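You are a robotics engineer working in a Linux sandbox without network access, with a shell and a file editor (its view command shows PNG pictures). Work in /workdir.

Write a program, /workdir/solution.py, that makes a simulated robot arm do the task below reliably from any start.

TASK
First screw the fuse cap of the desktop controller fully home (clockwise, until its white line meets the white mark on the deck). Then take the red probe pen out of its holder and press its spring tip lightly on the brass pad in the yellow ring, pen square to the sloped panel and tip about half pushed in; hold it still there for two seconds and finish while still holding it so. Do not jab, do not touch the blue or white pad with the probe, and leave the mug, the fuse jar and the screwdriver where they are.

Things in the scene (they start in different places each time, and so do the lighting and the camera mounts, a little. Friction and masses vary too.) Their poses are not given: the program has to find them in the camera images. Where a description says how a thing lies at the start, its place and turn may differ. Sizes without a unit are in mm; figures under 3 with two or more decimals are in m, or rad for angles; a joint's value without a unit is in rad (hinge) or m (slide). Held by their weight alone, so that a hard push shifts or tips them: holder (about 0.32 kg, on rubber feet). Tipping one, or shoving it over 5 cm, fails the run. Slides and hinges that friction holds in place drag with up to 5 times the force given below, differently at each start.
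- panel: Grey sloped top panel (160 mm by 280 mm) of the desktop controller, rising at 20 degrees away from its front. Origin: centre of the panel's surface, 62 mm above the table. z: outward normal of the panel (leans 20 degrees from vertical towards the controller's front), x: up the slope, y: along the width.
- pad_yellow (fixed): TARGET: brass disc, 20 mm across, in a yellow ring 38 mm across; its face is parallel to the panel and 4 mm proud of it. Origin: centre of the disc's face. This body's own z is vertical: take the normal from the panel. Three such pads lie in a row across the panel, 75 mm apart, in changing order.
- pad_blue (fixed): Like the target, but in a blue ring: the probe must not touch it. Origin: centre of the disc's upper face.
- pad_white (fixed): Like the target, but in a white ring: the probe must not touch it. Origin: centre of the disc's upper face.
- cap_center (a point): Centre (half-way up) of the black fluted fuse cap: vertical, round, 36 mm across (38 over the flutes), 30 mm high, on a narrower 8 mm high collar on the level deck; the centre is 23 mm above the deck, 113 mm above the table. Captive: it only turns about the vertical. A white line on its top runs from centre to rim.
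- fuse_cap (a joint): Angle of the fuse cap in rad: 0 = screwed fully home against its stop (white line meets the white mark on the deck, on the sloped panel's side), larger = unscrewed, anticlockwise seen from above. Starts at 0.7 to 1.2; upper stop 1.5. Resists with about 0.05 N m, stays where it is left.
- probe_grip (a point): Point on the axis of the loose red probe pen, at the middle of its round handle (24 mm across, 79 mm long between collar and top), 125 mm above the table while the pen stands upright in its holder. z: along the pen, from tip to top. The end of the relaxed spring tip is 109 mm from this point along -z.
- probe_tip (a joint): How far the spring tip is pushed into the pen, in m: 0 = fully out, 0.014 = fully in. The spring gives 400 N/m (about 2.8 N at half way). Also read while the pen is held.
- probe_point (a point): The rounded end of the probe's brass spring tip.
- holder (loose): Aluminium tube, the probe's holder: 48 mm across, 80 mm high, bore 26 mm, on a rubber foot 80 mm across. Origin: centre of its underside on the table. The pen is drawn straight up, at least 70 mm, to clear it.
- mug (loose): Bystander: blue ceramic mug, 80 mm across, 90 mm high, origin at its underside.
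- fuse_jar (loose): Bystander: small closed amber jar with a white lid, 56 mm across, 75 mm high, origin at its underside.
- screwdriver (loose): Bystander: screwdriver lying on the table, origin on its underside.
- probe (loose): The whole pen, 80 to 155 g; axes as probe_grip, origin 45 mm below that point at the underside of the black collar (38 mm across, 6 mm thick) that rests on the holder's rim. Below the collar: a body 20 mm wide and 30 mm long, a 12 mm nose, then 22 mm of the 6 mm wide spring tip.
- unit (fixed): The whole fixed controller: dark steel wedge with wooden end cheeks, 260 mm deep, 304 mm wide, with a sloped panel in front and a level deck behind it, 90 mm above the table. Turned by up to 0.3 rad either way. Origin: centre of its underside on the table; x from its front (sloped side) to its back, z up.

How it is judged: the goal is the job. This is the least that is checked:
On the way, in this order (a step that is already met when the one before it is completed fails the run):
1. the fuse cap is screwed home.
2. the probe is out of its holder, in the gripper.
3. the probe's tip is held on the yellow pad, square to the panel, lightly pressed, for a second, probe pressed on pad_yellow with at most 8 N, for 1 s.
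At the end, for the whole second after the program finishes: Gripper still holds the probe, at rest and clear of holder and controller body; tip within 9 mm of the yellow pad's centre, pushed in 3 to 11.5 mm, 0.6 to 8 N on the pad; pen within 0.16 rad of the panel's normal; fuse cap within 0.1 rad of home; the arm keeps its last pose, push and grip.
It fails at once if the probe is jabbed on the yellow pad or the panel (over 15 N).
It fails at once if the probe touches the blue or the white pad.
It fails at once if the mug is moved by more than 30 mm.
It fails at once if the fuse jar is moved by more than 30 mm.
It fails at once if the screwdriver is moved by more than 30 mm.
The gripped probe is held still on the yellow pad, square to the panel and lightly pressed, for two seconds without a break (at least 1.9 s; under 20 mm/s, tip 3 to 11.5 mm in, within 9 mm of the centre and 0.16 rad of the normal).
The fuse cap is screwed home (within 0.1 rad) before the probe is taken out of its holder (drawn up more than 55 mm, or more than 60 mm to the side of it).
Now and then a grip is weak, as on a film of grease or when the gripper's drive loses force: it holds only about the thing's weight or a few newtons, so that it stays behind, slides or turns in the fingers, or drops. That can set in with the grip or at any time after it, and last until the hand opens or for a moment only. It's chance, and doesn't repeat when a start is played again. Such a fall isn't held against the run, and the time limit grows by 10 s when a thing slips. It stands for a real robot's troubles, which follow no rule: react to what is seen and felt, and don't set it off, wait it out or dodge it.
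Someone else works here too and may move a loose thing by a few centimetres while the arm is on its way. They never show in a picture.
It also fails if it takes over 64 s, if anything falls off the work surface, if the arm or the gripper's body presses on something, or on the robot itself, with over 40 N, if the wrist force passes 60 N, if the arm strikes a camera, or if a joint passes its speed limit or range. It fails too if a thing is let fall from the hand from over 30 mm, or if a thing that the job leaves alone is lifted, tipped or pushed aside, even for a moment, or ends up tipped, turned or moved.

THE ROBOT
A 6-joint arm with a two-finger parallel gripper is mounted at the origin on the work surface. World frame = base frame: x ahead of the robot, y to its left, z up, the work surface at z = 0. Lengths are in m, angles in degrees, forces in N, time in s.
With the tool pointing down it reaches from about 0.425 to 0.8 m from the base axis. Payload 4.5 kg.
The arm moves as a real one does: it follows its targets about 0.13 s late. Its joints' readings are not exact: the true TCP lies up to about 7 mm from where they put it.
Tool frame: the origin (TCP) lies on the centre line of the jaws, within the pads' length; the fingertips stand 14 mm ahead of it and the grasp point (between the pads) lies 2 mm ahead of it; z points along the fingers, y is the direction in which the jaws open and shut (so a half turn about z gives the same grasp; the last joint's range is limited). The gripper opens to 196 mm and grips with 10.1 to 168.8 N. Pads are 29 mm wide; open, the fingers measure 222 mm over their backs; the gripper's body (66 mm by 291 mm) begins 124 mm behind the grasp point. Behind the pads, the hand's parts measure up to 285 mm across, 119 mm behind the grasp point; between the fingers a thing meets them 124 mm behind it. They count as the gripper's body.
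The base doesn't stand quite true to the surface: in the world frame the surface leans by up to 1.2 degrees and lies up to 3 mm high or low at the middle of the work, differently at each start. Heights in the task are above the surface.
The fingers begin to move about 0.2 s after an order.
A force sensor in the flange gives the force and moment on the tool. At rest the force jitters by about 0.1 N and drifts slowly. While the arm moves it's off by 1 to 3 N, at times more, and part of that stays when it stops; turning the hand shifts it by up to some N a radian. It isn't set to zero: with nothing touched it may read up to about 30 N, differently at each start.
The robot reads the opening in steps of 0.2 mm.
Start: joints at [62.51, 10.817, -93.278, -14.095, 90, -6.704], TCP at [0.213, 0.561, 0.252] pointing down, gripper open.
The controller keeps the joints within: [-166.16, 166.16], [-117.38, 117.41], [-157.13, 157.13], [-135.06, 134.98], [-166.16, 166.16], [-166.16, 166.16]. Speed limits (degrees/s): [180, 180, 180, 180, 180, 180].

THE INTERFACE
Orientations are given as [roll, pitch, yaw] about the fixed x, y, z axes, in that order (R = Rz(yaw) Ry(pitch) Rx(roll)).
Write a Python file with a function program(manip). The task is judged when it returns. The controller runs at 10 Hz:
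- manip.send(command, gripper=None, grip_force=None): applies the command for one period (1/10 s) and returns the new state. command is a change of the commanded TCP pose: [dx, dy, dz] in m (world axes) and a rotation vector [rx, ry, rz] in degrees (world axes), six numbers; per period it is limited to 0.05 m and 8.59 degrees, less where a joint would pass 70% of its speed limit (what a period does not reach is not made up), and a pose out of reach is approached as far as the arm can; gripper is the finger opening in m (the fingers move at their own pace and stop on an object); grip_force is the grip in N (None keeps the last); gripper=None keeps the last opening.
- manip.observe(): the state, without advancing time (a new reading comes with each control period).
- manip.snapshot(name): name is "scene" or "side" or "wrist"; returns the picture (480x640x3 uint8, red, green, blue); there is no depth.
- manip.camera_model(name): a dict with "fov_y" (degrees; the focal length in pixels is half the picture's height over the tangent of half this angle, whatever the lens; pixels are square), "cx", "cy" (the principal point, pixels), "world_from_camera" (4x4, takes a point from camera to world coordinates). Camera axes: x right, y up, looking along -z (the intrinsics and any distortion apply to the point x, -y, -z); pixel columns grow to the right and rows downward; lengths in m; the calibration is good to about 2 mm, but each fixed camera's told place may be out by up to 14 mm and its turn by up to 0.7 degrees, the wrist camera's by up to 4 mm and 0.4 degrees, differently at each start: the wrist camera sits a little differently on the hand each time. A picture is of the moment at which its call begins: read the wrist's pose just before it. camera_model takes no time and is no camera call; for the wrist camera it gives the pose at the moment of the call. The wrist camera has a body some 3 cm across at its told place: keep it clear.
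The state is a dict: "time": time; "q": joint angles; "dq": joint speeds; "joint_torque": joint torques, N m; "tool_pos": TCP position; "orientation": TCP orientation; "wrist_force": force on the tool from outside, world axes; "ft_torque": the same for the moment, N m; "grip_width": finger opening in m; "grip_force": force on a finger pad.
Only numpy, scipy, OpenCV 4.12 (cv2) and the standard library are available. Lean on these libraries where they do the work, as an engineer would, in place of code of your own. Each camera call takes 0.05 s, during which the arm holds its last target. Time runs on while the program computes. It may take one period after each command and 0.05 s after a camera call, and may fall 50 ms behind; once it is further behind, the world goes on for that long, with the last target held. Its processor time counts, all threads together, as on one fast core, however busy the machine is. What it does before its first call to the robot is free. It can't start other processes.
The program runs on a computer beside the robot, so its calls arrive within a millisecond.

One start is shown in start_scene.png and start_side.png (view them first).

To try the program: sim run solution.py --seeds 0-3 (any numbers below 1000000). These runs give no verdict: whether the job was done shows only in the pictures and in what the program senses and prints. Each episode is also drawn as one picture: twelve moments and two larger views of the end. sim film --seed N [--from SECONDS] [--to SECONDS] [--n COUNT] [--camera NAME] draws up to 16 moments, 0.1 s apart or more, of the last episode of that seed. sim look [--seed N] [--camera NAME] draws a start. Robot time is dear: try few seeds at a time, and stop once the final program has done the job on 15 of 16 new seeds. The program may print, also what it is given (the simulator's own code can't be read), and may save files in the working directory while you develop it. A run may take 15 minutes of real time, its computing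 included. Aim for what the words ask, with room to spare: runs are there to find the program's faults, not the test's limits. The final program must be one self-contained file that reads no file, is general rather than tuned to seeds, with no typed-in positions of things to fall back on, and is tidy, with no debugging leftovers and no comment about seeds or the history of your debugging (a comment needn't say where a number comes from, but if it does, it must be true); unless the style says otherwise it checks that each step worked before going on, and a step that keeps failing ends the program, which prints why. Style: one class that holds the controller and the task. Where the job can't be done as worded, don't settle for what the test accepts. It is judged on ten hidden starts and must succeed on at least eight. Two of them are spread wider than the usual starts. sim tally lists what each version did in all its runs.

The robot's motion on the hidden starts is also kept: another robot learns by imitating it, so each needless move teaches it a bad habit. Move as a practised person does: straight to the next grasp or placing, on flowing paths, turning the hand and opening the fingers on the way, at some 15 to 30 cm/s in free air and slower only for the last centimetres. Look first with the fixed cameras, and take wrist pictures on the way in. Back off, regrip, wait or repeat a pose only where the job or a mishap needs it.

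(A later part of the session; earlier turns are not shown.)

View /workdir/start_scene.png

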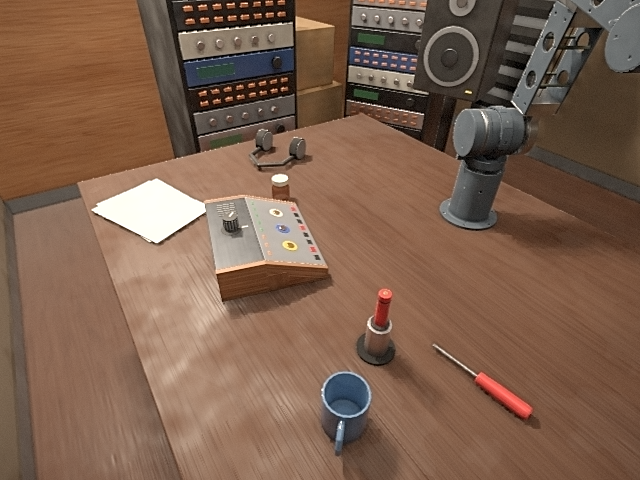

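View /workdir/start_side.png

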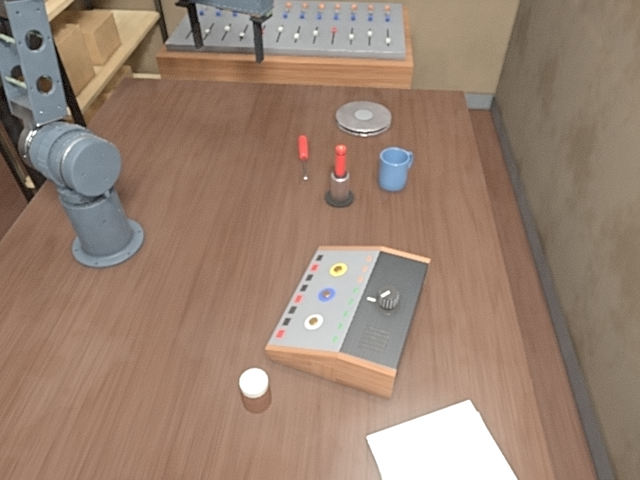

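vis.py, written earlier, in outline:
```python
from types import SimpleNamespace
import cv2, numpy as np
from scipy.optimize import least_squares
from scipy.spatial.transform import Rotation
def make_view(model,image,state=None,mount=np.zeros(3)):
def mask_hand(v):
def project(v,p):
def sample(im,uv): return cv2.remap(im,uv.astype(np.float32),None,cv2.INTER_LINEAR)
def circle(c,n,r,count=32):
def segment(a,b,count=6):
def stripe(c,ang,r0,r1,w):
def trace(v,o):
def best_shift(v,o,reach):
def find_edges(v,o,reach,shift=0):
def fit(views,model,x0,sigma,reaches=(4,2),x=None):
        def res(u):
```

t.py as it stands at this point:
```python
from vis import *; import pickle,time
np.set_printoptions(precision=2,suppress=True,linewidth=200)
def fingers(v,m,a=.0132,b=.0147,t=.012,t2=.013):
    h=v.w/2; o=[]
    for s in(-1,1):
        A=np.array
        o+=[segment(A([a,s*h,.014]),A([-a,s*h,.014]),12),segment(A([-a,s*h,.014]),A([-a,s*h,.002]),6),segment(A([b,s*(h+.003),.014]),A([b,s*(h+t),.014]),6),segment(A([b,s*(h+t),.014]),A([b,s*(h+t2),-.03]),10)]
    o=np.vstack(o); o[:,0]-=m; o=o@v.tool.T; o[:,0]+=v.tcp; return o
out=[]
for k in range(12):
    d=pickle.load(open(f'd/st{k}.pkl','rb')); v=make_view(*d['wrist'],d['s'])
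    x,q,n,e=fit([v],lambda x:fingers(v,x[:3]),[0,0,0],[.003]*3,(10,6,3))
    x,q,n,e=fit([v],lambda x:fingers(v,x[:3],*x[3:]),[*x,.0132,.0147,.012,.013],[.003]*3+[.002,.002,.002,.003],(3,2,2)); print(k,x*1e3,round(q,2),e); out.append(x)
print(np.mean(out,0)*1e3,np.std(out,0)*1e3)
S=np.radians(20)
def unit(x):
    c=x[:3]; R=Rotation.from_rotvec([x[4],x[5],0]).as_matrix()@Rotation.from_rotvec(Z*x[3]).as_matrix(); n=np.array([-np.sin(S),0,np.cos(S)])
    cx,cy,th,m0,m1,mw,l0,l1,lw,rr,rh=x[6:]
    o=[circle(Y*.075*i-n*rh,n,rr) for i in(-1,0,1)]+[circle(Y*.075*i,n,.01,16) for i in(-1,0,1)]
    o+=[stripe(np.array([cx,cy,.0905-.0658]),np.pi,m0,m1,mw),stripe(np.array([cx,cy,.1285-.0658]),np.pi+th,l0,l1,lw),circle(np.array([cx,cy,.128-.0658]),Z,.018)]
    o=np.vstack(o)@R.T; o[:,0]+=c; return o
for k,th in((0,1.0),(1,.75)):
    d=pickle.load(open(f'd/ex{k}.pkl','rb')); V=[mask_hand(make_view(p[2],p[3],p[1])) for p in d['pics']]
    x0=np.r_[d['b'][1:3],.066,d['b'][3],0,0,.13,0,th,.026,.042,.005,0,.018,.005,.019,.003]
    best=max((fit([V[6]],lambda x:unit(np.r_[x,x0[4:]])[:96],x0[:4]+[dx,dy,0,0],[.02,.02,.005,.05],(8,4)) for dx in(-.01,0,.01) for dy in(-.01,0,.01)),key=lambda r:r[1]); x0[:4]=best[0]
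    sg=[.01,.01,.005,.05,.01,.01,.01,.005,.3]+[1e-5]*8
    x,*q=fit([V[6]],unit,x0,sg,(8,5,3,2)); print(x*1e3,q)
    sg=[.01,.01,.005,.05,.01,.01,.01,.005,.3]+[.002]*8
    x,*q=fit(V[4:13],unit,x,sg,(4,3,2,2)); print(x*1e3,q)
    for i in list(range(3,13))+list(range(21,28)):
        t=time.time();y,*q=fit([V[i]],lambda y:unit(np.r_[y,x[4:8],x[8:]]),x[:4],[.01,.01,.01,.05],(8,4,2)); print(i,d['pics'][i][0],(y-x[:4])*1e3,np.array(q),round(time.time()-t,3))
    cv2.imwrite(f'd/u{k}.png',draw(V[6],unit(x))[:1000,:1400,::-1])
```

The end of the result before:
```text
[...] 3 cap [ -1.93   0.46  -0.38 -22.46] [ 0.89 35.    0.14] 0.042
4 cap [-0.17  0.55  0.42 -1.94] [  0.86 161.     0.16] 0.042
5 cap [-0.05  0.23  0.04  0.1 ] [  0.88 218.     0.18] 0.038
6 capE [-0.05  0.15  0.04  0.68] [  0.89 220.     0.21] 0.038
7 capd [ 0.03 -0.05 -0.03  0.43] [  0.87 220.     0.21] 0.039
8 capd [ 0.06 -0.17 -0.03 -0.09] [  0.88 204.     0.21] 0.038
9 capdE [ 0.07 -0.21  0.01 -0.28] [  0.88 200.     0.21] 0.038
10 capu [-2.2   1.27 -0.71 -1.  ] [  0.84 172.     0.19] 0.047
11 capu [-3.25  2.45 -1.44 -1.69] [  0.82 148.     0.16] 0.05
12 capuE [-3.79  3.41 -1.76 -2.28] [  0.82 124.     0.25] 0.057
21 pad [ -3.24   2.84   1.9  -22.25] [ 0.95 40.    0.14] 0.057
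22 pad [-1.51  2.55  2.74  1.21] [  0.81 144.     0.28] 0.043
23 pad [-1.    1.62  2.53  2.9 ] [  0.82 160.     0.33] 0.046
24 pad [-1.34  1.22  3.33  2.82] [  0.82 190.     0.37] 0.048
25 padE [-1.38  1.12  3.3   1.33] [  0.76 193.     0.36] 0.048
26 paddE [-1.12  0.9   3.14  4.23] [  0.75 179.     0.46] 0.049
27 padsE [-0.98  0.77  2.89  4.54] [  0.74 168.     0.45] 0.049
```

```bash
cd /workdir; cat >> vis.py <<'E'
def best_shift(v,o,reach):
    uv,n,ok=trace(v,o); uv,n=uv[ok],n[ok]
    lo=np.floor(uv.min(0)).astype(int); px=np.round(uv-lo).astype(int); size=px.max(0)+1
    t=np.zeros((size[1],size[0],2),np.float32)
    t[px[:,1],px[:,0]]=np.c_[n[:,0]**2-n[:,1]**2,2*n[:,0]*n[:,1]]
    patch=cv2.getRectSubPix(v.image.astype(np.uint8),tuple(size+2*reach),tuple(lo+(size-1)/2))
    gx,gy=(cv2.Sobel(patch,cv2.CV_32F,*d) for d in((1,0),(0,1)))
    f=np.dstack([(gx*gx-gy*gy).sum(2),2*(gx*gy).sum(2)])
    f/=np.linalg.norm(f,axis=2,keepdims=True)+4000
    s=cv2.matchTemplate(cv2.GaussianBlur(f,(0,0),1.2),t,cv2.TM_CCORR)
    _,m,_,loc=cv2.minMaxLoc(s); return np.array(loc)-reach,m/len(uv)
def on_level(v,uv,z):
    d=v.axes@np.r_[(uv-v.centre)/v.focal,1]; return v.eye+d*(z-v.eye[2])/d[2]
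E
cat > t.py <<'E'
from vis import *; import pickle,time
np.set_printoptions(precision=2,suppress=True,linewidth=200)
def fingers(v,m,a=.0129,b=.0145,t=.0115,t2=.013):
    h=v.w/2; o=[]
    for s in(-1,1):
        A=np.array
        o+=[segment(A([a,s*h,.014]),A([-a,s*h,.014]),12),segment(A([-a,s*h,.014]),A([-a,s*h,.002]),6),segment(A([b,s*(h+.003),.014]),A([b,s*(h+t),.014]),6),segment(A([b,s*(h+t),.014]),A([b,s*(h+t2),-.03]),10)]
    o=np.vstack(o); o[:,0]-=m; o=o@v.tool.T; o[:,0]+=v.tcp; return o
for k in range(12):
    d=pickle.load(open(f'd/st{k}.pkl','rb')); v=make_view(*d['wrist'],d['s']); t=time.time()
    sh,m=best_shift(v,fingers(v,np.zeros(3)),14)
    x,q,n,e=fit([v],lambda x:fingers(v,x[:3]),[0,0,0],[.004]*3,(6,3,2),x=[sh[1]*.25/v.focal,-sh[0]*.25/v.focal,0]); print(k,sh,round(m,2),x*1e3,q,time.time()-t)
def pen(x):
    t=x[:3]; h=t+[x[3],x[4],0]; rt,rd,hd,rc,rr,rf,hf=x[5:]
    return np.vstack([circle(t,Z,rt),circle(t+Z*hd,Z,rd,16),circle(t-Z*.079,Z,rc),circle(h-Z*.085,Z,rr),circle(h-Z*hf,Z,rf)])
for k in(0,1):
    d=pickle.load(open(f'd/ex{k}.pkl','rb')); 
    for i in(0,1,20,21):
        p=d['pics'][i]; v=make_view(p[2],p[3],p[1]); sh,m=best_shift(v,fingers(v,np.zeros(3)),14)
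        x,q,n,e=fit([v],lambda x:fingers(v,x[:3]),[0,0,0],[.004]*3,(6,3,2),x=[sh[1]*.25/v.focal,-sh[0]*.25/v.focal,0]); print(k,sh,round(m,2),x*1e3,q)
        if i==0: mount=x
    V=[mask_hand(make_view(p[2],p[3],p[1],mount)) for p in d['pics']]
    x0=np.r_[d['pn'],.165,0,0,.012,.0035,.001,.019,.024,.04,.16]
    xs=[]
    for i in range(13,21):
        v=V[i]; t=time.time()
        if trace(v,pen(x0)[:48])[2].sum()<20: continue
        sh,m=best_shift(v,pen(x0)[:48],90); x=x0.copy(); x[:3]=on_level(v,project(v,x0[:3])+sh,.165); t1=time.time()
        y,*q=fit([v],lambda y:pen(np.r_[y,x0[5:]]),x[:5],[.01,.01,.006,.002,.002],(5,3,2)); print(i,sh,round(m,2),y*1e3,np.array(q),round(t1-t,3),round(time.time()-t1,3))
    x=np.r_[y,x0[5:]]
    x,*q=fit(V[14:20],pen,x,[.01,.01,.006,.002,.002]+[.002]*7,(5,3,2,2)); print(x*1e3,q)
E
python3 t.py
```

```text
0 [0 8] 0.45 [ 3.38 -0.49  3.39] 0.7205882352941176 0.0245664119720459
1 [-6  6] 0.67 [2.73 2.92 2.78] 0.9117647058823529 0.02169346809387207
2 [0 3] 0.48 [0.87 0.29 3.78] 0.9705882352941176 0.020978689193725586
3 [1 8] 0.57 [ 3.9  -0.78  1.29] 0.7352941176470589 0.021376848220825195
4 [0 0] 0.65 [ 0.23  0.04 -0.45] 0.8235294117647058 0.01779937744140625
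5 [ 1 -4] 0.57 [-2.22 -0.76  0.36] 0.7058823529411765 0.01983332633972168
6 [-1  4] 0.51 [1.57 0.82 3.04] 0.8382352941176471 0.02163243293762207
7 [-1  5] 0.55 [ 2.97  1.32 -0.52] 0.4852941176470588 0.021784305572509766
8 [-4  5] 0.65 [1.52 1.04 2.95] 0.6911764705882353 0.021245956420898438
9 [2 2] 0.42 [ 0.55 -1.65  2.97] 0.6911764705882353 0.02249932289123535
10 [3 8] 0.7 [ 3.87 -1.72  0.76] 0.8529411764705882 0.019699811935424805
11 [-6  7] 0.76 [3.21 2.99 0.16] 0.8823529411764706 0.018469810485839844
0 [-2  4] 0.62 [1.29 1.14 3.12] 0.75
0 [-2  3] 0.59 [1.34 1.1  2.66] 0.75
0 [-3  4] 0.65 [0.47 1.52 5.99] 0.7058823529411765
0 [-4  4] 0.68 [1.15 1.69 3.61] 0.5735294117647058
13 [15 -1] 0.72 [648.67 248.82 161.11   0.37   1.2 ] [  0.67 144.     0.41] 0.009 0.036
14 [16  2] 0.84 [648.61 246.72 162.74   0.44   1.55] [  0.68 144.     0.45] 0.01 0.039
15 [16  4] 0.68 [649.07 246.94 169.55   0.85   2.37] [  0.5  144.     0.73] 0.01 0.042
16 [16  5] 0.7 [648.93 245.92 167.21   0.6    2.4 ] [  0.54 144.     0.54] 0.01 0.039
17 [17  6] 0.65 [648.54 244.23 161.49   0.47   1.68] [  0.6  144.     0.46] 0.01 0.036
18 [18  6] 0.61 [648.39 244.11 162.3    0.7    1.94] [  0.54 144.     0.57] 0.01 0.042
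19 [19  6] 0.63 [648.61 244.61 163.8    0.51   1.64] [  0.53 144.     0.55] 0.01 0.042
20 [16  5] 0.58 [649.14 246.31 169.97   0.77   2.87] [  0.49 133.     0.52] 0.01 0.039
[649.22 246.97 171.51   0.26   1.09  11.43   3.46   2.58  18.7   23.34  41.25 172.11] [np.float64(0.6666666666666666), np.int64(864), np.float64(0.4096577936762028)]
1 [-6  6] 0.61 [2.37 2.98 3.14] 0.8235294117647058
1 [-6  6] 0.57 [1.95 2.72 4.78] 0.7794117647058824
1 [-6  6] 0.75 [2.05 3.13 4.42] 1.0
1 [-6  6] 0.71 [2.28 3.13 3.39] 0.9705882352941176
13 [-28  -3] 0.56 [436.91 343.82 163.87  -1.57  -0.13] [  0.63 144.     0.48] 0.008 0.025
14 [-27  -4] 0.62 [435.7  344.17 158.35  -1.04   0.2 ] [  0.67 144.     0.36] 0.008 0.026
15 [-27  -4] 0.62 [436.97 343.81 160.52  -2.07   0.32] [  0.61 144.     0.5 ] 0.008 0.024
16 [-27  -4] 0.64 [436.96 343.78 160.62  -1.63   0.08] [  0.58 144.     0.6 ] 0.008 0.029
17 [-29  -5] 0.67 [436.74 343.32 158.76  -1.79   0.11] [  0.59 144.     0.56] 0.008 0.027
18 [-30  -5] 0.59 [437.17 343.06 157.46  -1.99   0.14] [  0.57 144.     0.56] 0.008 0.029
19 [-30  -6] 0.62 [437.65 343.59 160.49  -2.36   0.12] [  0.49 144.     0.7 ] 0.008 0.027
20 [-27  -4] 0.51 [437.02 344.01 162.04  -1.57   0.41] [  0.57 135.     0.55] 0.008 0.027
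[437.37 344.16 162.89  -1.83   0.24  11.7    3.51   1.17  18.77  23.51  40.38 157.99] [np.float64(0.6041666666666666), np.int64(864), np.float64(0.5045149039048502)]
```

```bash
cd /workdir; cat > solution.py <<'E'
"""Screw the fuse cap home, then hold the probe pen on the yellow pad."""
from collections import deque
from itertools import permutations
from types import SimpleNamespace

import cv2
import numpy as np
from scipy.optimize import least_squares
from scipy.spatial.transform import Rotation

cv2.setNumThreads(1)

X, Y, Z = np.eye(3)
DT = 0.1

SLOPE = np.radians(20)
PAD_HEIGHT = 0.0658
PAD_PITCH = 0.075
CAP_BEHIND_PADS = 0.131
DECK_HEIGHT = 0.090
CAP_TOP = 0.128
CAP_GRIP_HEIGHT = 0.117

PEN_TOP = 0.165
PEN_GRIP_BELOW_TOP = 0.040
PEN_LENGTH = 0.149
SPRING_RATE = 400.0

CRUISE_HEIGHT = 0.25
CRUISE_SPEED = 0.27
TURN_RATE = np.radians(60)
SMOOTHING = np.hanning(9)[1:-1] / np.hanning(9).sum()


def make_view(model, image):
    pose = np.array(model["world_from_camera"])
    free = np.zeros(image.shape[:2], np.uint8)
    free[2:-2, 2:-2] = 1
    return SimpleNamespace(
        image=image, colour=image.astype(np.float32), free=free,
        focal=image.shape[0] / 2 / np.tan(np.radians(model["fov_y"]) / 2),
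        centre=np.array([model["cx"], model["cy"]]),
        axes=pose[:3, :3] * [1, -1, -1], eye=pose[:3, 3].copy())


def project(view, points):
    local = (points - view.eye) @ view.axes
    return local[..., :2] / local[..., 2:] * view.focal + view.centre


def on_level(view, pixel, height):
    ray = view.axes @ np.r_[(pixel - view.centre) / view.focal, 1]
    return view.eye + ray * (height - view.eye[2]) / ray[2]


def sample(image, pixels):
    return cv2.remap(image, pixels.astype(np.float32), None, cv2.INTER_LINEAR)


def heading(yaw):
    return np.array([np.cos(yaw), np.sin(yaw), 0.0])


def panel_normal(yaw):
    return np.cos(SLOPE) * Z - np.sin(SLOPE) * heading(yaw)


def hand_rotation(pose):
    return Rotation.from_euler("xyz", [np.pi, pose[4], pose[3]])


def circle(centre, normal, radius, count=32):
    a = np.cross(normal, X if abs(normal[0]) < 0.9 else Y)
    a /= np.linalg.norm(a)
    b = np.cross(normal, a)
    angle = np.linspace(0, 2 * np.pi, count, endpoint=False)[:, None]
    cos, sin = np.cos(angle), np.sin(angle)
    return np.stack([centre + radius * (a * cos + b * sin), b * cos - a * sin], axis=1)


def segment(start, end, count):
    span = np.subtract(end, start)
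    points = start + span * np.linspace(0.15, 0.85, count)[:, None]
    return np.stack([points, np.broadcast_to(span / np.linalg.norm(span), points.shape)], axis=1)


def stripe(near, far, width=0.0048):
    along = np.array([[near, -width / 2, 0], [far, -width / 2, 0], [far, width / 2, 0], [near, width / 2, 0]])
    return np.vstack([segment(along[i - 1], along[i], 8 if i % 2 else 4) for i in range(4)])


def placed(outline, position, rotvec=(0, 0, 0)):
    outline = outline @ cv2.Rodrigues(np.array(rotvec, float))[0].T
    outline[:, 0] += position
    return outline


RINGS = np.vstack([circle(i * PAD_PITCH * Y - sunk * panel_normal(0), panel_normal(0), radius, count)
                   for i in (-1, 0, 1) for radius, sunk, count in ((0.019, 0.0025, 32), (0.010, 0, 16))])
DECK_MARK = placed(stripe(-0.0255, -0.0415), CAP_BEHIND_PADS * X + (DECK_HEIGHT - PAD_HEIGHT) * Z)
UNIT = np.vstack([RINGS, DECK_MARK])
CAP_LINE = stripe(0, -0.0185)
CAP = np.vstack([CAP_LINE, CAP_LINE, circle(0 * Z, Z, 0.018)])
PEN_END = np.vstack([circle(0 * Z, Z, 0.0117), circle(0.001 * Z, Z, 0.0035, 16)])
PEN_COLLAR = circle(-0.079 * Z, Z, 0.01875)
HOLDER_RIM = circle(-0.085 * Z, Z, 0.0235)


def finger_outline(opening):
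    parts = []
    for side in (-1, 1):
        pad, inner, outer, back = side * (opening / 2 + np.array([0, 0.003, 0.0115, 0.013]))
        parts += [segment([0.0129, pad, 0.014], [-0.0129, pad, 0.014], 12),
                  segment([-0.0129, pad, 0.014], [-0.0129, pad, 0.002], 6),
                  segment([0.0145, inner, 0.014], [0.0145, outer, 0.014], 6),
                  segment([0.0145, outer, 0.014], [0.0145, back, -0.03], 10)]
    return np.vstack(parts)


def trace(view, outline):
    pixels = project(view, outline[:, 0])
    tangents = project(view, outline[:, 0] + 1e-4 * outline[:, 1]) - pixels
    normals = tangents[:, ::-1] * [1, -1] / np.linalg.norm(tangents, axis=1, keepdims=True)
    return pixels, normals, sample(view.free, pixels[None])[0] > 0


def best_shift(view, outline, reach):
    pixels, normals, visible = trace(view, outline)
    if visible.sum() < 16:
        return np.zeros(2), 0.0
    pixels, (nx, ny) = pixels[visible], normals[visible].T
    corner = np.floor(pixels.min(axis=0))
    cells = np.round(pixels - corner).astype(int)
    size = cells.max(axis=0) + 1
    template = np.zeros((size[1], size[0], 2), np.float32)
    template[cells[:, 1], cells[:, 0]] = np.c_[nx * nx - ny * ny, 2 * nx * ny]
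    patch = cv2.getRectSubPix(view.image, tuple(size + 2 * reach), tuple(corner + (size - 1) / 2))
    gx, gy = cv2.Sobel(patch, cv2.CV_32F, 1, 0), cv2.Sobel(patch, cv2.CV_32F, 0, 1)
    field = np.dstack([(gx * gx - gy * gy).sum(axis=2), 2 * (gx * gy).sum(axis=2)])
    field /= np.linalg.norm(field, axis=2, keepdims=True) + 4000
    scores = cv2.matchTemplate(cv2.GaussianBlur(field, (0, 0), 1.2), template, cv2.TM_CCORR)
    _, score, _, place = cv2.minMaxLoc(scores)
    return np.array(place, float) - reach, score / len(pixels)


def find_edges(view, outline, reach):
    pixels, normals, visible = trace(view, outline)
    steps = np.arange(-reach - 1, reach + 1.1, 0.5)
    profiles = sample(view.colour, pixels[:, None] + steps[None, :, None] * normals[:, None])
    slope = cv2.GaussianBlur(np.linalg.norm(profiles[:, 2:] - profiles[:, :-2], axis=2), (5, 1), 1.0)
    left, middle, right, steps = slope[:, :-2], slope[:, 1:-1], slope[:, 2:], steps[2:-2]
    peaks = (middle >= left) & (middle > right) & (middle > 8)
    pick = np.arange(len(pixels)), np.argmax(middle * peaks * np.exp(-0.5 * (steps / reach) ** 2), axis=1)
    a, b, c = left[pick], middle[pick], right[pick]
    offsets = steps[pick[1]] + 0.25 * (a - c) / np.minimum(a - 2 * b + c, -1e-6)
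    found = visible & peaks[pick]
    return (pixels + normals * offsets[:, None])[found], normals[found], found, visible.sum()


def fit_outline(view, model, prior, sigma, start=None, reaches=(5, 3, 2)):
    prior, sigma = np.array(prior, float), np.array(sigma, float)
    scaled = np.zeros(len(prior)) if start is None else (start - prior) / sigma
    for reach in reaches:
        edges, normals, found, visible = find_edges(view, model(prior + scaled * sigma), reach)

        def residuals(u):
            pixels = project(view, model(prior + u * sigma)[found, 0])
            return np.r_[((pixels - edges) * normals).sum(axis=1), 0.5 * u]

        result = least_squares(residuals, scaled, loss="cauchy", f_scale=reach / 4, xtol=1e-3, ftol=1e-3, max_nfev=12)
        scaled = result.x
    matched = int((np.abs(result.fun[:len(edges)]) < 0.8).sum())
    return SimpleNamespace(x=prior + scaled * sigma, matched=matched, quality=matched / max(visible, 1))


GRID_STEP = 0.003
GRID = np.dstack(np.meshgrid(np.arange(0.25, 0.88, GRID_STEP), np.arange(-0.5, 0.55, GRID_STEP), 0.0))


def annulus_mean(image, inner, outer):
    n = int(outer / GRID_STEP)
    radius = np.hypot(*np.mgrid[-n:n + 1, -n:n + 1]) * GRID_STEP
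    kernel = ((radius >= inner) & (radius <= outer)).astype(np.float32)
    return cv2.filter2D(image, -1, kernel / kernel.sum())


def ring_scores(view):
    plan = sample(view.colour, project(view, GRID + PAD_HEIGHT * Z))
    around = annulus_mean(plan, 0.024, 0.032)
    spread = np.sqrt(np.maximum(annulus_mean(plan * plan, 0.024, 0.032) - around ** 2, 0)).mean(axis=2)
    not_panel = spread + np.maximum(np.ptp(around, axis=2) - 30, 0)
    red, green, blue = cv2.split(annulus_mean(plan, 0.011, 0.017) - around)
    yellow = np.minimum(red, green) - blue
    scores = {"yellow": yellow, "blue": blue - red, "white": (red + green + blue) / 3 - np.abs(yellow) / 2}
    return {name: np.sqrt(np.maximum(score - not_panel, 0)) for name, score in scores.items()}


def agree(maps):
    slack = np.ones((21, 21), np.uint8)
    _, score, _, (col, row) = cv2.minMaxLoc(maps[0] + cv2.dilate(maps[1], slack))
    window = np.zeros(maps[0].shape, np.uint8)
    window[max(row - 10, 0):row + 11, max(col - 10, 0):col + 11] = 1
    _, other, _, (col2, row2) = cv2.minMaxLoc(maps[1], window)
    weights = np.maximum([score - other, other], 1e-3) ** 2
    return score, np.average([GRID[row, col], GRID[row2, col2]], axis=0, weights=weights)


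def find_pads(views):
    scores = [ring_scores(view) for view in views]
    best = (0, None, None, None)
    for yaw in np.arange(-0.6, 0.61, 0.06):
        step = heading(yaw + np.pi / 2)[:2] * PAD_PITCH / GRID_STEP
        moved = [{(name, i): cv2.warpAffine(score, np.c_[np.eye(2), -i * step], score.shape[::-1])
                  for name, score in maps.items() for i in (-1, 0, 1)} for maps in scores]
        for order in permutations(("yellow", "blue", "white")):
            rows = [m[order[0], -1] + m[order[1], 0] + m[order[2], 1] for m in moved]
            if rows[0].max() + rows[1].max() > best[0]:
                score, place = agree(rows)
                if score > best[0]:
                    best = (score, place, yaw, order)
    return best


def redness(colour):
    red, green, blue = cv2.split(colour)
    strong = np.clip(((red - green) / (red + 20) - 0.33) / 0.15, 0, 1)
    return strong * np.clip(1.4 - 2 * (green - blue) / np.maximum(red - green, 1), 0, 1)


def find_standing_pen(views):
    maps = []
    for view in views:
        red = redness(view.colour)
        layers = [sample(red, project(view, GRID + z * Z)) for z in (0.055, 0.195, *np.linspace(0.085, 0.17, 6))]
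        maps.append(cv2.GaussianBlur(np.mean(layers[2:], axis=0) - 0.25 * (layers[0] + layers[1]), (0, 0), 1.5))
    return agree(maps)


class ProbeTask:
    def __init__(self, manip):
        self.manip = manip
        self.state = manip.observe()
        self.lead = np.r_[self.state["tool_pos"], np.radians(self.state["orientation"][2]), 0.0]
        self.trail = deque([self.lead.copy()] * len(SMOOTHING), maxlen=len(SMOOTHING))
        self.command = self.lead.copy()
        self.opening = None
        self.grip_force = None
        self.ticks = 0
        self.mount = np.zeros(3)
        self.cap_seen = False
        self.pen_seen = False

    def log(self, *a):
        print("%.2f" % self.state["time"], *a)

    def tick(self):
        self.trail.append(self.lead.copy())
        pose = SMOOTHING @ np.array(self.trail)
        turn = (hand_rotation(pose) * hand_rotation(self.command).inv()).as_rotvec(degrees=True)
        self.state = self.manip.send(np.r_[pose[:3] - self.command[:3], turn], self.opening, self.grip_force)
        self.command = pose
        self.ticks += 1

    def advance(self, goal, speed, turn_rate=TURN_RATE):
        gap = goal - self.lead
        periods = max(np.linalg.norm(gap[:3]) / speed, np.linalg.norm(gap[3:]) / turn_rate) / DT
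        self.lead = self.lead + gap / max(periods, 1)
        self.tick()
        return periods <= 1

    def move(self, goal, speed, watch=None):
        while not self.advance(goal(), speed):
            if watch and self.ticks % 2 == 0:
                watch()

    def wait(self, periods):
        for _ in range(periods):
            self.tick()

    def fixed_views(self):
        return [make_view(self.manip.camera_model(name), self.manip.snapshot(name)) for name in ("side", "scene")]

    def wrist_view(self, hide_hand=True):
        state = self.manip.observe()
        view = make_view(self.manip.camera_model("wrist"), self.manip.snapshot("wrist"))
        view.tcp, view.opening = state["tool_pos"], state["grip_width"]
        view.hand = Rotation.from_euler("xyz", state["orientation"], degrees=True)
        view.eye += view.hand.apply(self.mount)
        if hide_hand:
            view.free[310:] = 0
            for side in (-1, 1):
                box = [[x, side * (view.opening / 2 + y), z]
                       for x in (-0.016, 0.016) for y in (-0.0015, 0.015) for z in (0.015, -0.12)]
                hull = cv2.convexHull(project(view, view.tcp + view.hand.apply(box)).astype(np.int32))
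                cv2.fillConvexPoly(view.free, hull, 0)
        return view

    def calibrate_wrist(self):
        view = self.wrist_view(hide_hand=False)
        fingers = placed(finger_outline(view.opening), view.tcp, view.hand.as_rotvec())
        shift = best_shift(view, fingers, 14)[0] * 0.25 / view.focal
        fit = max((fit_outline(view, lambda x: placed(fingers, -view.hand.apply(x)), np.zeros(3), [0.004] * 3,
                               np.array([shift[1], -shift[0], depth])) for depth in (-0.002, 0.002, 0.005)),
                  key=lambda fit: fit.quality)
        self.log("mount", fit.x, fit.quality)
        if fit.quality > 0.5:
            self.mount = fit.x

    def survey(self):
        views = self.fixed_views()
        score, place, yaw, self.pad_order = find_pads(views)
        self.unit = np.r_[place[:2], PAD_HEIGHT, yaw]
        self.cap = np.r_[self.nominal_cap(), 0.95]
        score2, place = find_standing_pen(views)
        self.pen_top = place + PEN_TOP * Z
        self.log("survey", score, self.unit, self.pad_order, score2, self.pen_top)

    def nominal_cap(self):
        return self.unit[:3] + CAP_BEHIND_PADS * heading(self.unit[3]) + (CAP_TOP - PAD_HEIGHT) * Z

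    def look_at_unit(self, view):
        def model(x):
            return placed(UNIT, x[:3], x[3] * Z)
        if trace(view, model(self.unit))[2].sum() < 80:
            return False
        shift, sc = best_shift(view, model(self.unit), 40)
        start = np.r_[on_level(view, project(view, self.unit[:3]) + shift, self.unit[2]), self.unit[3]]
        fit = fit_outline(view, model, start, [0.01, 0.01, 0.004, 0.05], reaches=(6, 3, 2))
        self.log("unit", shift, round(sc, 2), fit.x, fit.matched, round(fit.quality, 2))
        if fit.quality > 0.6 and fit.matched > 60:
            self.unit = fit.x
            return True
        return False

    def look_at_cap(self, view):
        centre, yaw = self.nominal_cap(), self.unit[3]
        if not trace(view, circle(centre, Z, 0.016))[2].mean() > 0.9:
            return False
        angles = np.arange(-0.3, 1.6, 0.05)
        spokes = centre - np.array([heading(yaw + a) for a in angles])[:, None] * np.linspace(0.005, 0.016, 8)[:, None]
        angle = angles[np.argmax(sample(view.colour, project(view, spokes)).sum(axis=(1, 2)))]
        fit = fit_outline(view, lambda x: placed(CAP, np.r_[x[:2], centre[2]], (yaw + x[2]) * Z),
                          np.r_[centre[:2], angle], [0.001, 0.001, 0.2], reaches=(4, 2))
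        self.log("cap", fit.x[:2] - centre[:2], angle, fit.x[2], round(fit.quality, 2))
        if fit.quality < 0.5:
            return False
        self.cap = np.r_[fit.x[:2], centre[2], fit.x[2]]
        return True

    def watch_cap(self):
        if np.linalg.norm(self.state["tool_pos"][:2] - self.cap[:2]) < 0.12:
            view = self.wrist_view()
            if self.look_at_unit(view):
                self.cap[:3] = self.nominal_cap()
            self.cap_seen |= self.look_at_cap(view)

    def screw_cap(self):
        yaw = self.unit[3] + np.radians(95)
        self.opening, self.grip_force = 0.07, 40

        def over(height):
            return lambda: np.r_[self.cap[:2], self.cap[2] - CAP_TOP + height, yaw, 0]
        self.move(over(CRUISE_HEIGHT), CRUISE_SPEED, self.watch_cap)
        self.move(over(0.16), 0.16, self.watch_cap)
        self.move(over(CAP_GRIP_HEIGHT), 0.10, self.watch_cap)
        self.wait(4)
        self.opening = 0.02
        self.wait(3)
        zero = self.state["wrist_force"].copy(), self.state["ft_torque"].copy()
        self.wait(4)
        self.log("turn", self.cap)
        while True:
            left = self.cap[3] - (yaw - self.lead[3])
            twist = self.state["ft_torque"][2] - zero[1][2]
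            if twist > 0.5 or left < -0.15:
                break
            self.lead[3] -= DT * np.clip(2.5 * left, 0.15, 0.9)
            self.tick()
        self.log("stop", left, twist)
        self.lead = self.command.copy()
        self.trail.extend([self.lead.copy()] * len(SMOOTHING))
        self.opening = 0.07
        self.wait(4)
        yaw = self.lead[3]
        self.move(over(CRUISE_HEIGHT), 0.2)
        self.look_at_cap(self.wrist_view())

    def look_at_pen(self):
        if np.linalg.norm(self.state["tool_pos"][:2] - self.pen_top[:2]) > 0.2:
            return
        view = self.wrist_view()
        end = placed(PEN_END, self.pen_top)
        if trace(view, end)[2].mean() < 0.8:
            return
        shift, sc = best_shift(view, end, 90)
        top = on_level(view, project(view, self.pen_top) + shift, self.pen_top[2])
        pen = np.vstack([PEN_END, PEN_COLLAR])
        fit = fit_outline(view, lambda x: np.vstack([placed(pen, x[:3]), placed(HOLDER_RIM, x[:3] + np.r_[x[3:], 0])]),
                          np.r_[top, 0, 0], [0.01, 0.01, 0.002, 0.002, 0.002])
        self.log("pen", shift, round(sc, 2), fit.x, round(fit.quality, 2))
        if fit.quality > 0.4:
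            self.pen_top = fit.x[:3]

    def take_pen(self):
        yaw = self.lead[3]
        self.pen_top[2] += self.unit[2] - PAD_HEIGHT

        def over(height):
            return lambda: np.r_[self.pen_top + (height - PEN_GRIP_BELOW_TOP) * Z, yaw, SLOPE]
        self.move(over(0.125), CRUISE_SPEED, self.look_at_pen)
        self.move(over(0.05), 0.16, self.look_at_pen)
        self.move(over(0), 0.10, self.look_at_pen)
        self.wait(4)
        self.opening = 0.0
        self.wait(8)
        self.wrist_view()
        self.move(over(0.125), 0.16, self.wrist_view)

    def press(self):
        def over(gap):
            def goal():
                yaw = self.unit[3]
                pad = self.unit[:3] + (self.pad_order.index("yellow") - 1) * PAD_PITCH * heading(yaw + np.pi / 2)
                return np.r_[pad + (gap + 0.109) * panel_normal(yaw), yaw, 0]
            return goal
        self.move(over(0.08), CRUISE_SPEED, self.wrist_view)
        self.move(over(0.02), 0.1, self.wrist_view)
        self.move(over(0.008), 0.03, self.wrist_view)
        self.move(over(-0.006), 0.01)
        self.wait(8)
        self.wrist_view()
        self.wait(20)

    def run(self):
        self.survey()
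        self.calibrate_wrist()
        self.screw_cap()
        self.take_pen()
        self.press()


def program(manip):
    ProbeTask(manip).run()
E
cat > wrap.txt <<'E'

import pickle as _pk, os as _os, traceback as _tb
np.set_printoptions(precision=4, suppress=True, linewidth=200)
_program = program
class _Rec:
    def __init__(s, m): s.m=m; s.log=[]; s.pics=[]
    def observe(s): return s.m.observe()
    def camera_model(s,n): return s.m.camera_model(n)
    def snapshot(s,n):
        o=s.m.observe(); c=s.m.camera_model(n); im=s.m.snapshot(n); s.pics.append((n,o,c,im)); return im
    def send(s,c,gripper=None,grip_force=None):
        o=s.m.send(c,gripper,grip_force); s.log.append((np.array(c),gripper,o)); return o
def program(manip):
    r=_Rec(manip)
    try: _program(r)
    except Exception: print(_tb.format_exc())
    name='d/r_%08x.pkl'%int.from_bytes(_os.urandom(4),'big'); print('REC',name)
    with open(name,'wb') as f: _pk.dump(dict(log=r.log,pics=r.pics),f)
E
cat > go.sh <<'E'
#!/bin/bash
# usage: go.sh seeds ; runs recorded copy, one log per seed
cat solution.py wrap.txt > dev.py
sim run dev.py --seeds $1 > d/out.txt 2>&1
python3 - <<'P'
import re,os
t=open('d/out.txt').read()
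for b in re.split(r'(?m)^(?=seed \d+:)',t):
    m=re.match(r'seed (\d+):',b); r=re.search(r'REC (\S+)',b)
    if m:
        open(f'd/s{m[1]}.txt','w').write(b)
        if r: os.replace(r[1],f'd/s{m[1]}.pkl')
P
E
cat > lg.py <<'E'
import pickle,sys,numpy as np
np.set_printoptions(precision=2,suppress=True,linewidth=200)
d=pickle.load(open(f'd/s{sys.argv[1]}.pkl','rb')); a,b=float(sys.argv[2]),float(sys.argv[3])
f0=None
for c,g,o in d['log']:
    if a<=o['time']<=b:
        if f0 is None: f0,t0=o['wrist_force'],o['ft_torque']
        print('%.2f'%o['time'],(o['tool_pos']*1e3).round(1),o['orientation'][1:].round(1),'F',o['wrist_force']-f0,'T',o['ft_torque']-t0,'w %.1f g %.1f'%(o['grip_width']*1e3,o['grip_force']),g)
E
chmod +x go.sh; ./go.sh 7; cat d/out.txt
```

```text
seed 7: ran (22.36 s, 0.16 s of it while the program computed)
  peaks (forces smoothed over 0.04 s; joint_speed as a share of its limit): {'wrist_N': 9.3, 'joint_speed': 0.48}
  printed:
    0.00 survey 35.681365966796875 [ 0.4167 -0.02    0.0658 -0.12  ] ('yellow', 'white', 'blue') 1.565926432609558 [0.643  0.2529 0.165 ]
    0.00 mount [0.0015 0.0008 0.003 ] 0.8529411764705882
    3.11 unit [11.  2.] 0.6 [ 0.4244 -0.0223  0.0655 -0.1531] 102 0.95
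    3.36 unit [0. 0.] 0.76 [ 0.4243 -0.0227  0.0644 -0.152 ] 128 0.91
    3.36 cap [-0.    -0.001] 1.0999999999999996 1.003914759577009 0.84
    3.81 unit [0. 0.] 0.77 [ 0.4241 -0.0228  0.0639 -0.151 ] 110 0.8
    3.81 cap [-0.0001 -0.0012] 0.9999999999999998 1.0033818733383804 0.78
    4.06 unit [0. 0.] 0.77 [ 0.4241 -0.023   0.064  -0.1538] 104 0.81
    4.06 cap [-0.0002 -0.0006] 0.9499999999999997 1.0331100875273664 0.79
    5.31 turn [ 0.5533 -0.0437  0.1262  1.0331]
    7.51 stop -0.06427313139466562 0.7462197061664384
    8.61 cap [-0.0001 -0.0001] -0.050000000000000044 0.014765615017392597 0.79
    9.56 pen [ 7. -4.] 0.78 [0.6474 0.249  0.1661 0.0002 0.0011] 0.79
    9.81 pen [1. 2.] 0.72 [0.6472 0.248  0.1669 0.0003 0.0015] 0.65
    10.06 pen [1. 2.] 0.73 [0.6466 0.247  0.1665 0.0006 0.0017] 0.65
    10.31 pen [1. 1.] 0.74 [0.6464 0.2464 0.1669 0.0006 0.0021] 0.7
    10.76 pen [1. 1.] 0.74 [0.6468 0.246  0.168  0.0008 0.0021] 0.64
    11.01 pen [0. 0.] 0.74 [0.6471 0.2459 0.1684 0.0007 0.0019] 0.62
    REC d/r_04912534.pkl
seed 7 drawn, picture: /workdir/pics/film_15_7.png
1 run
```

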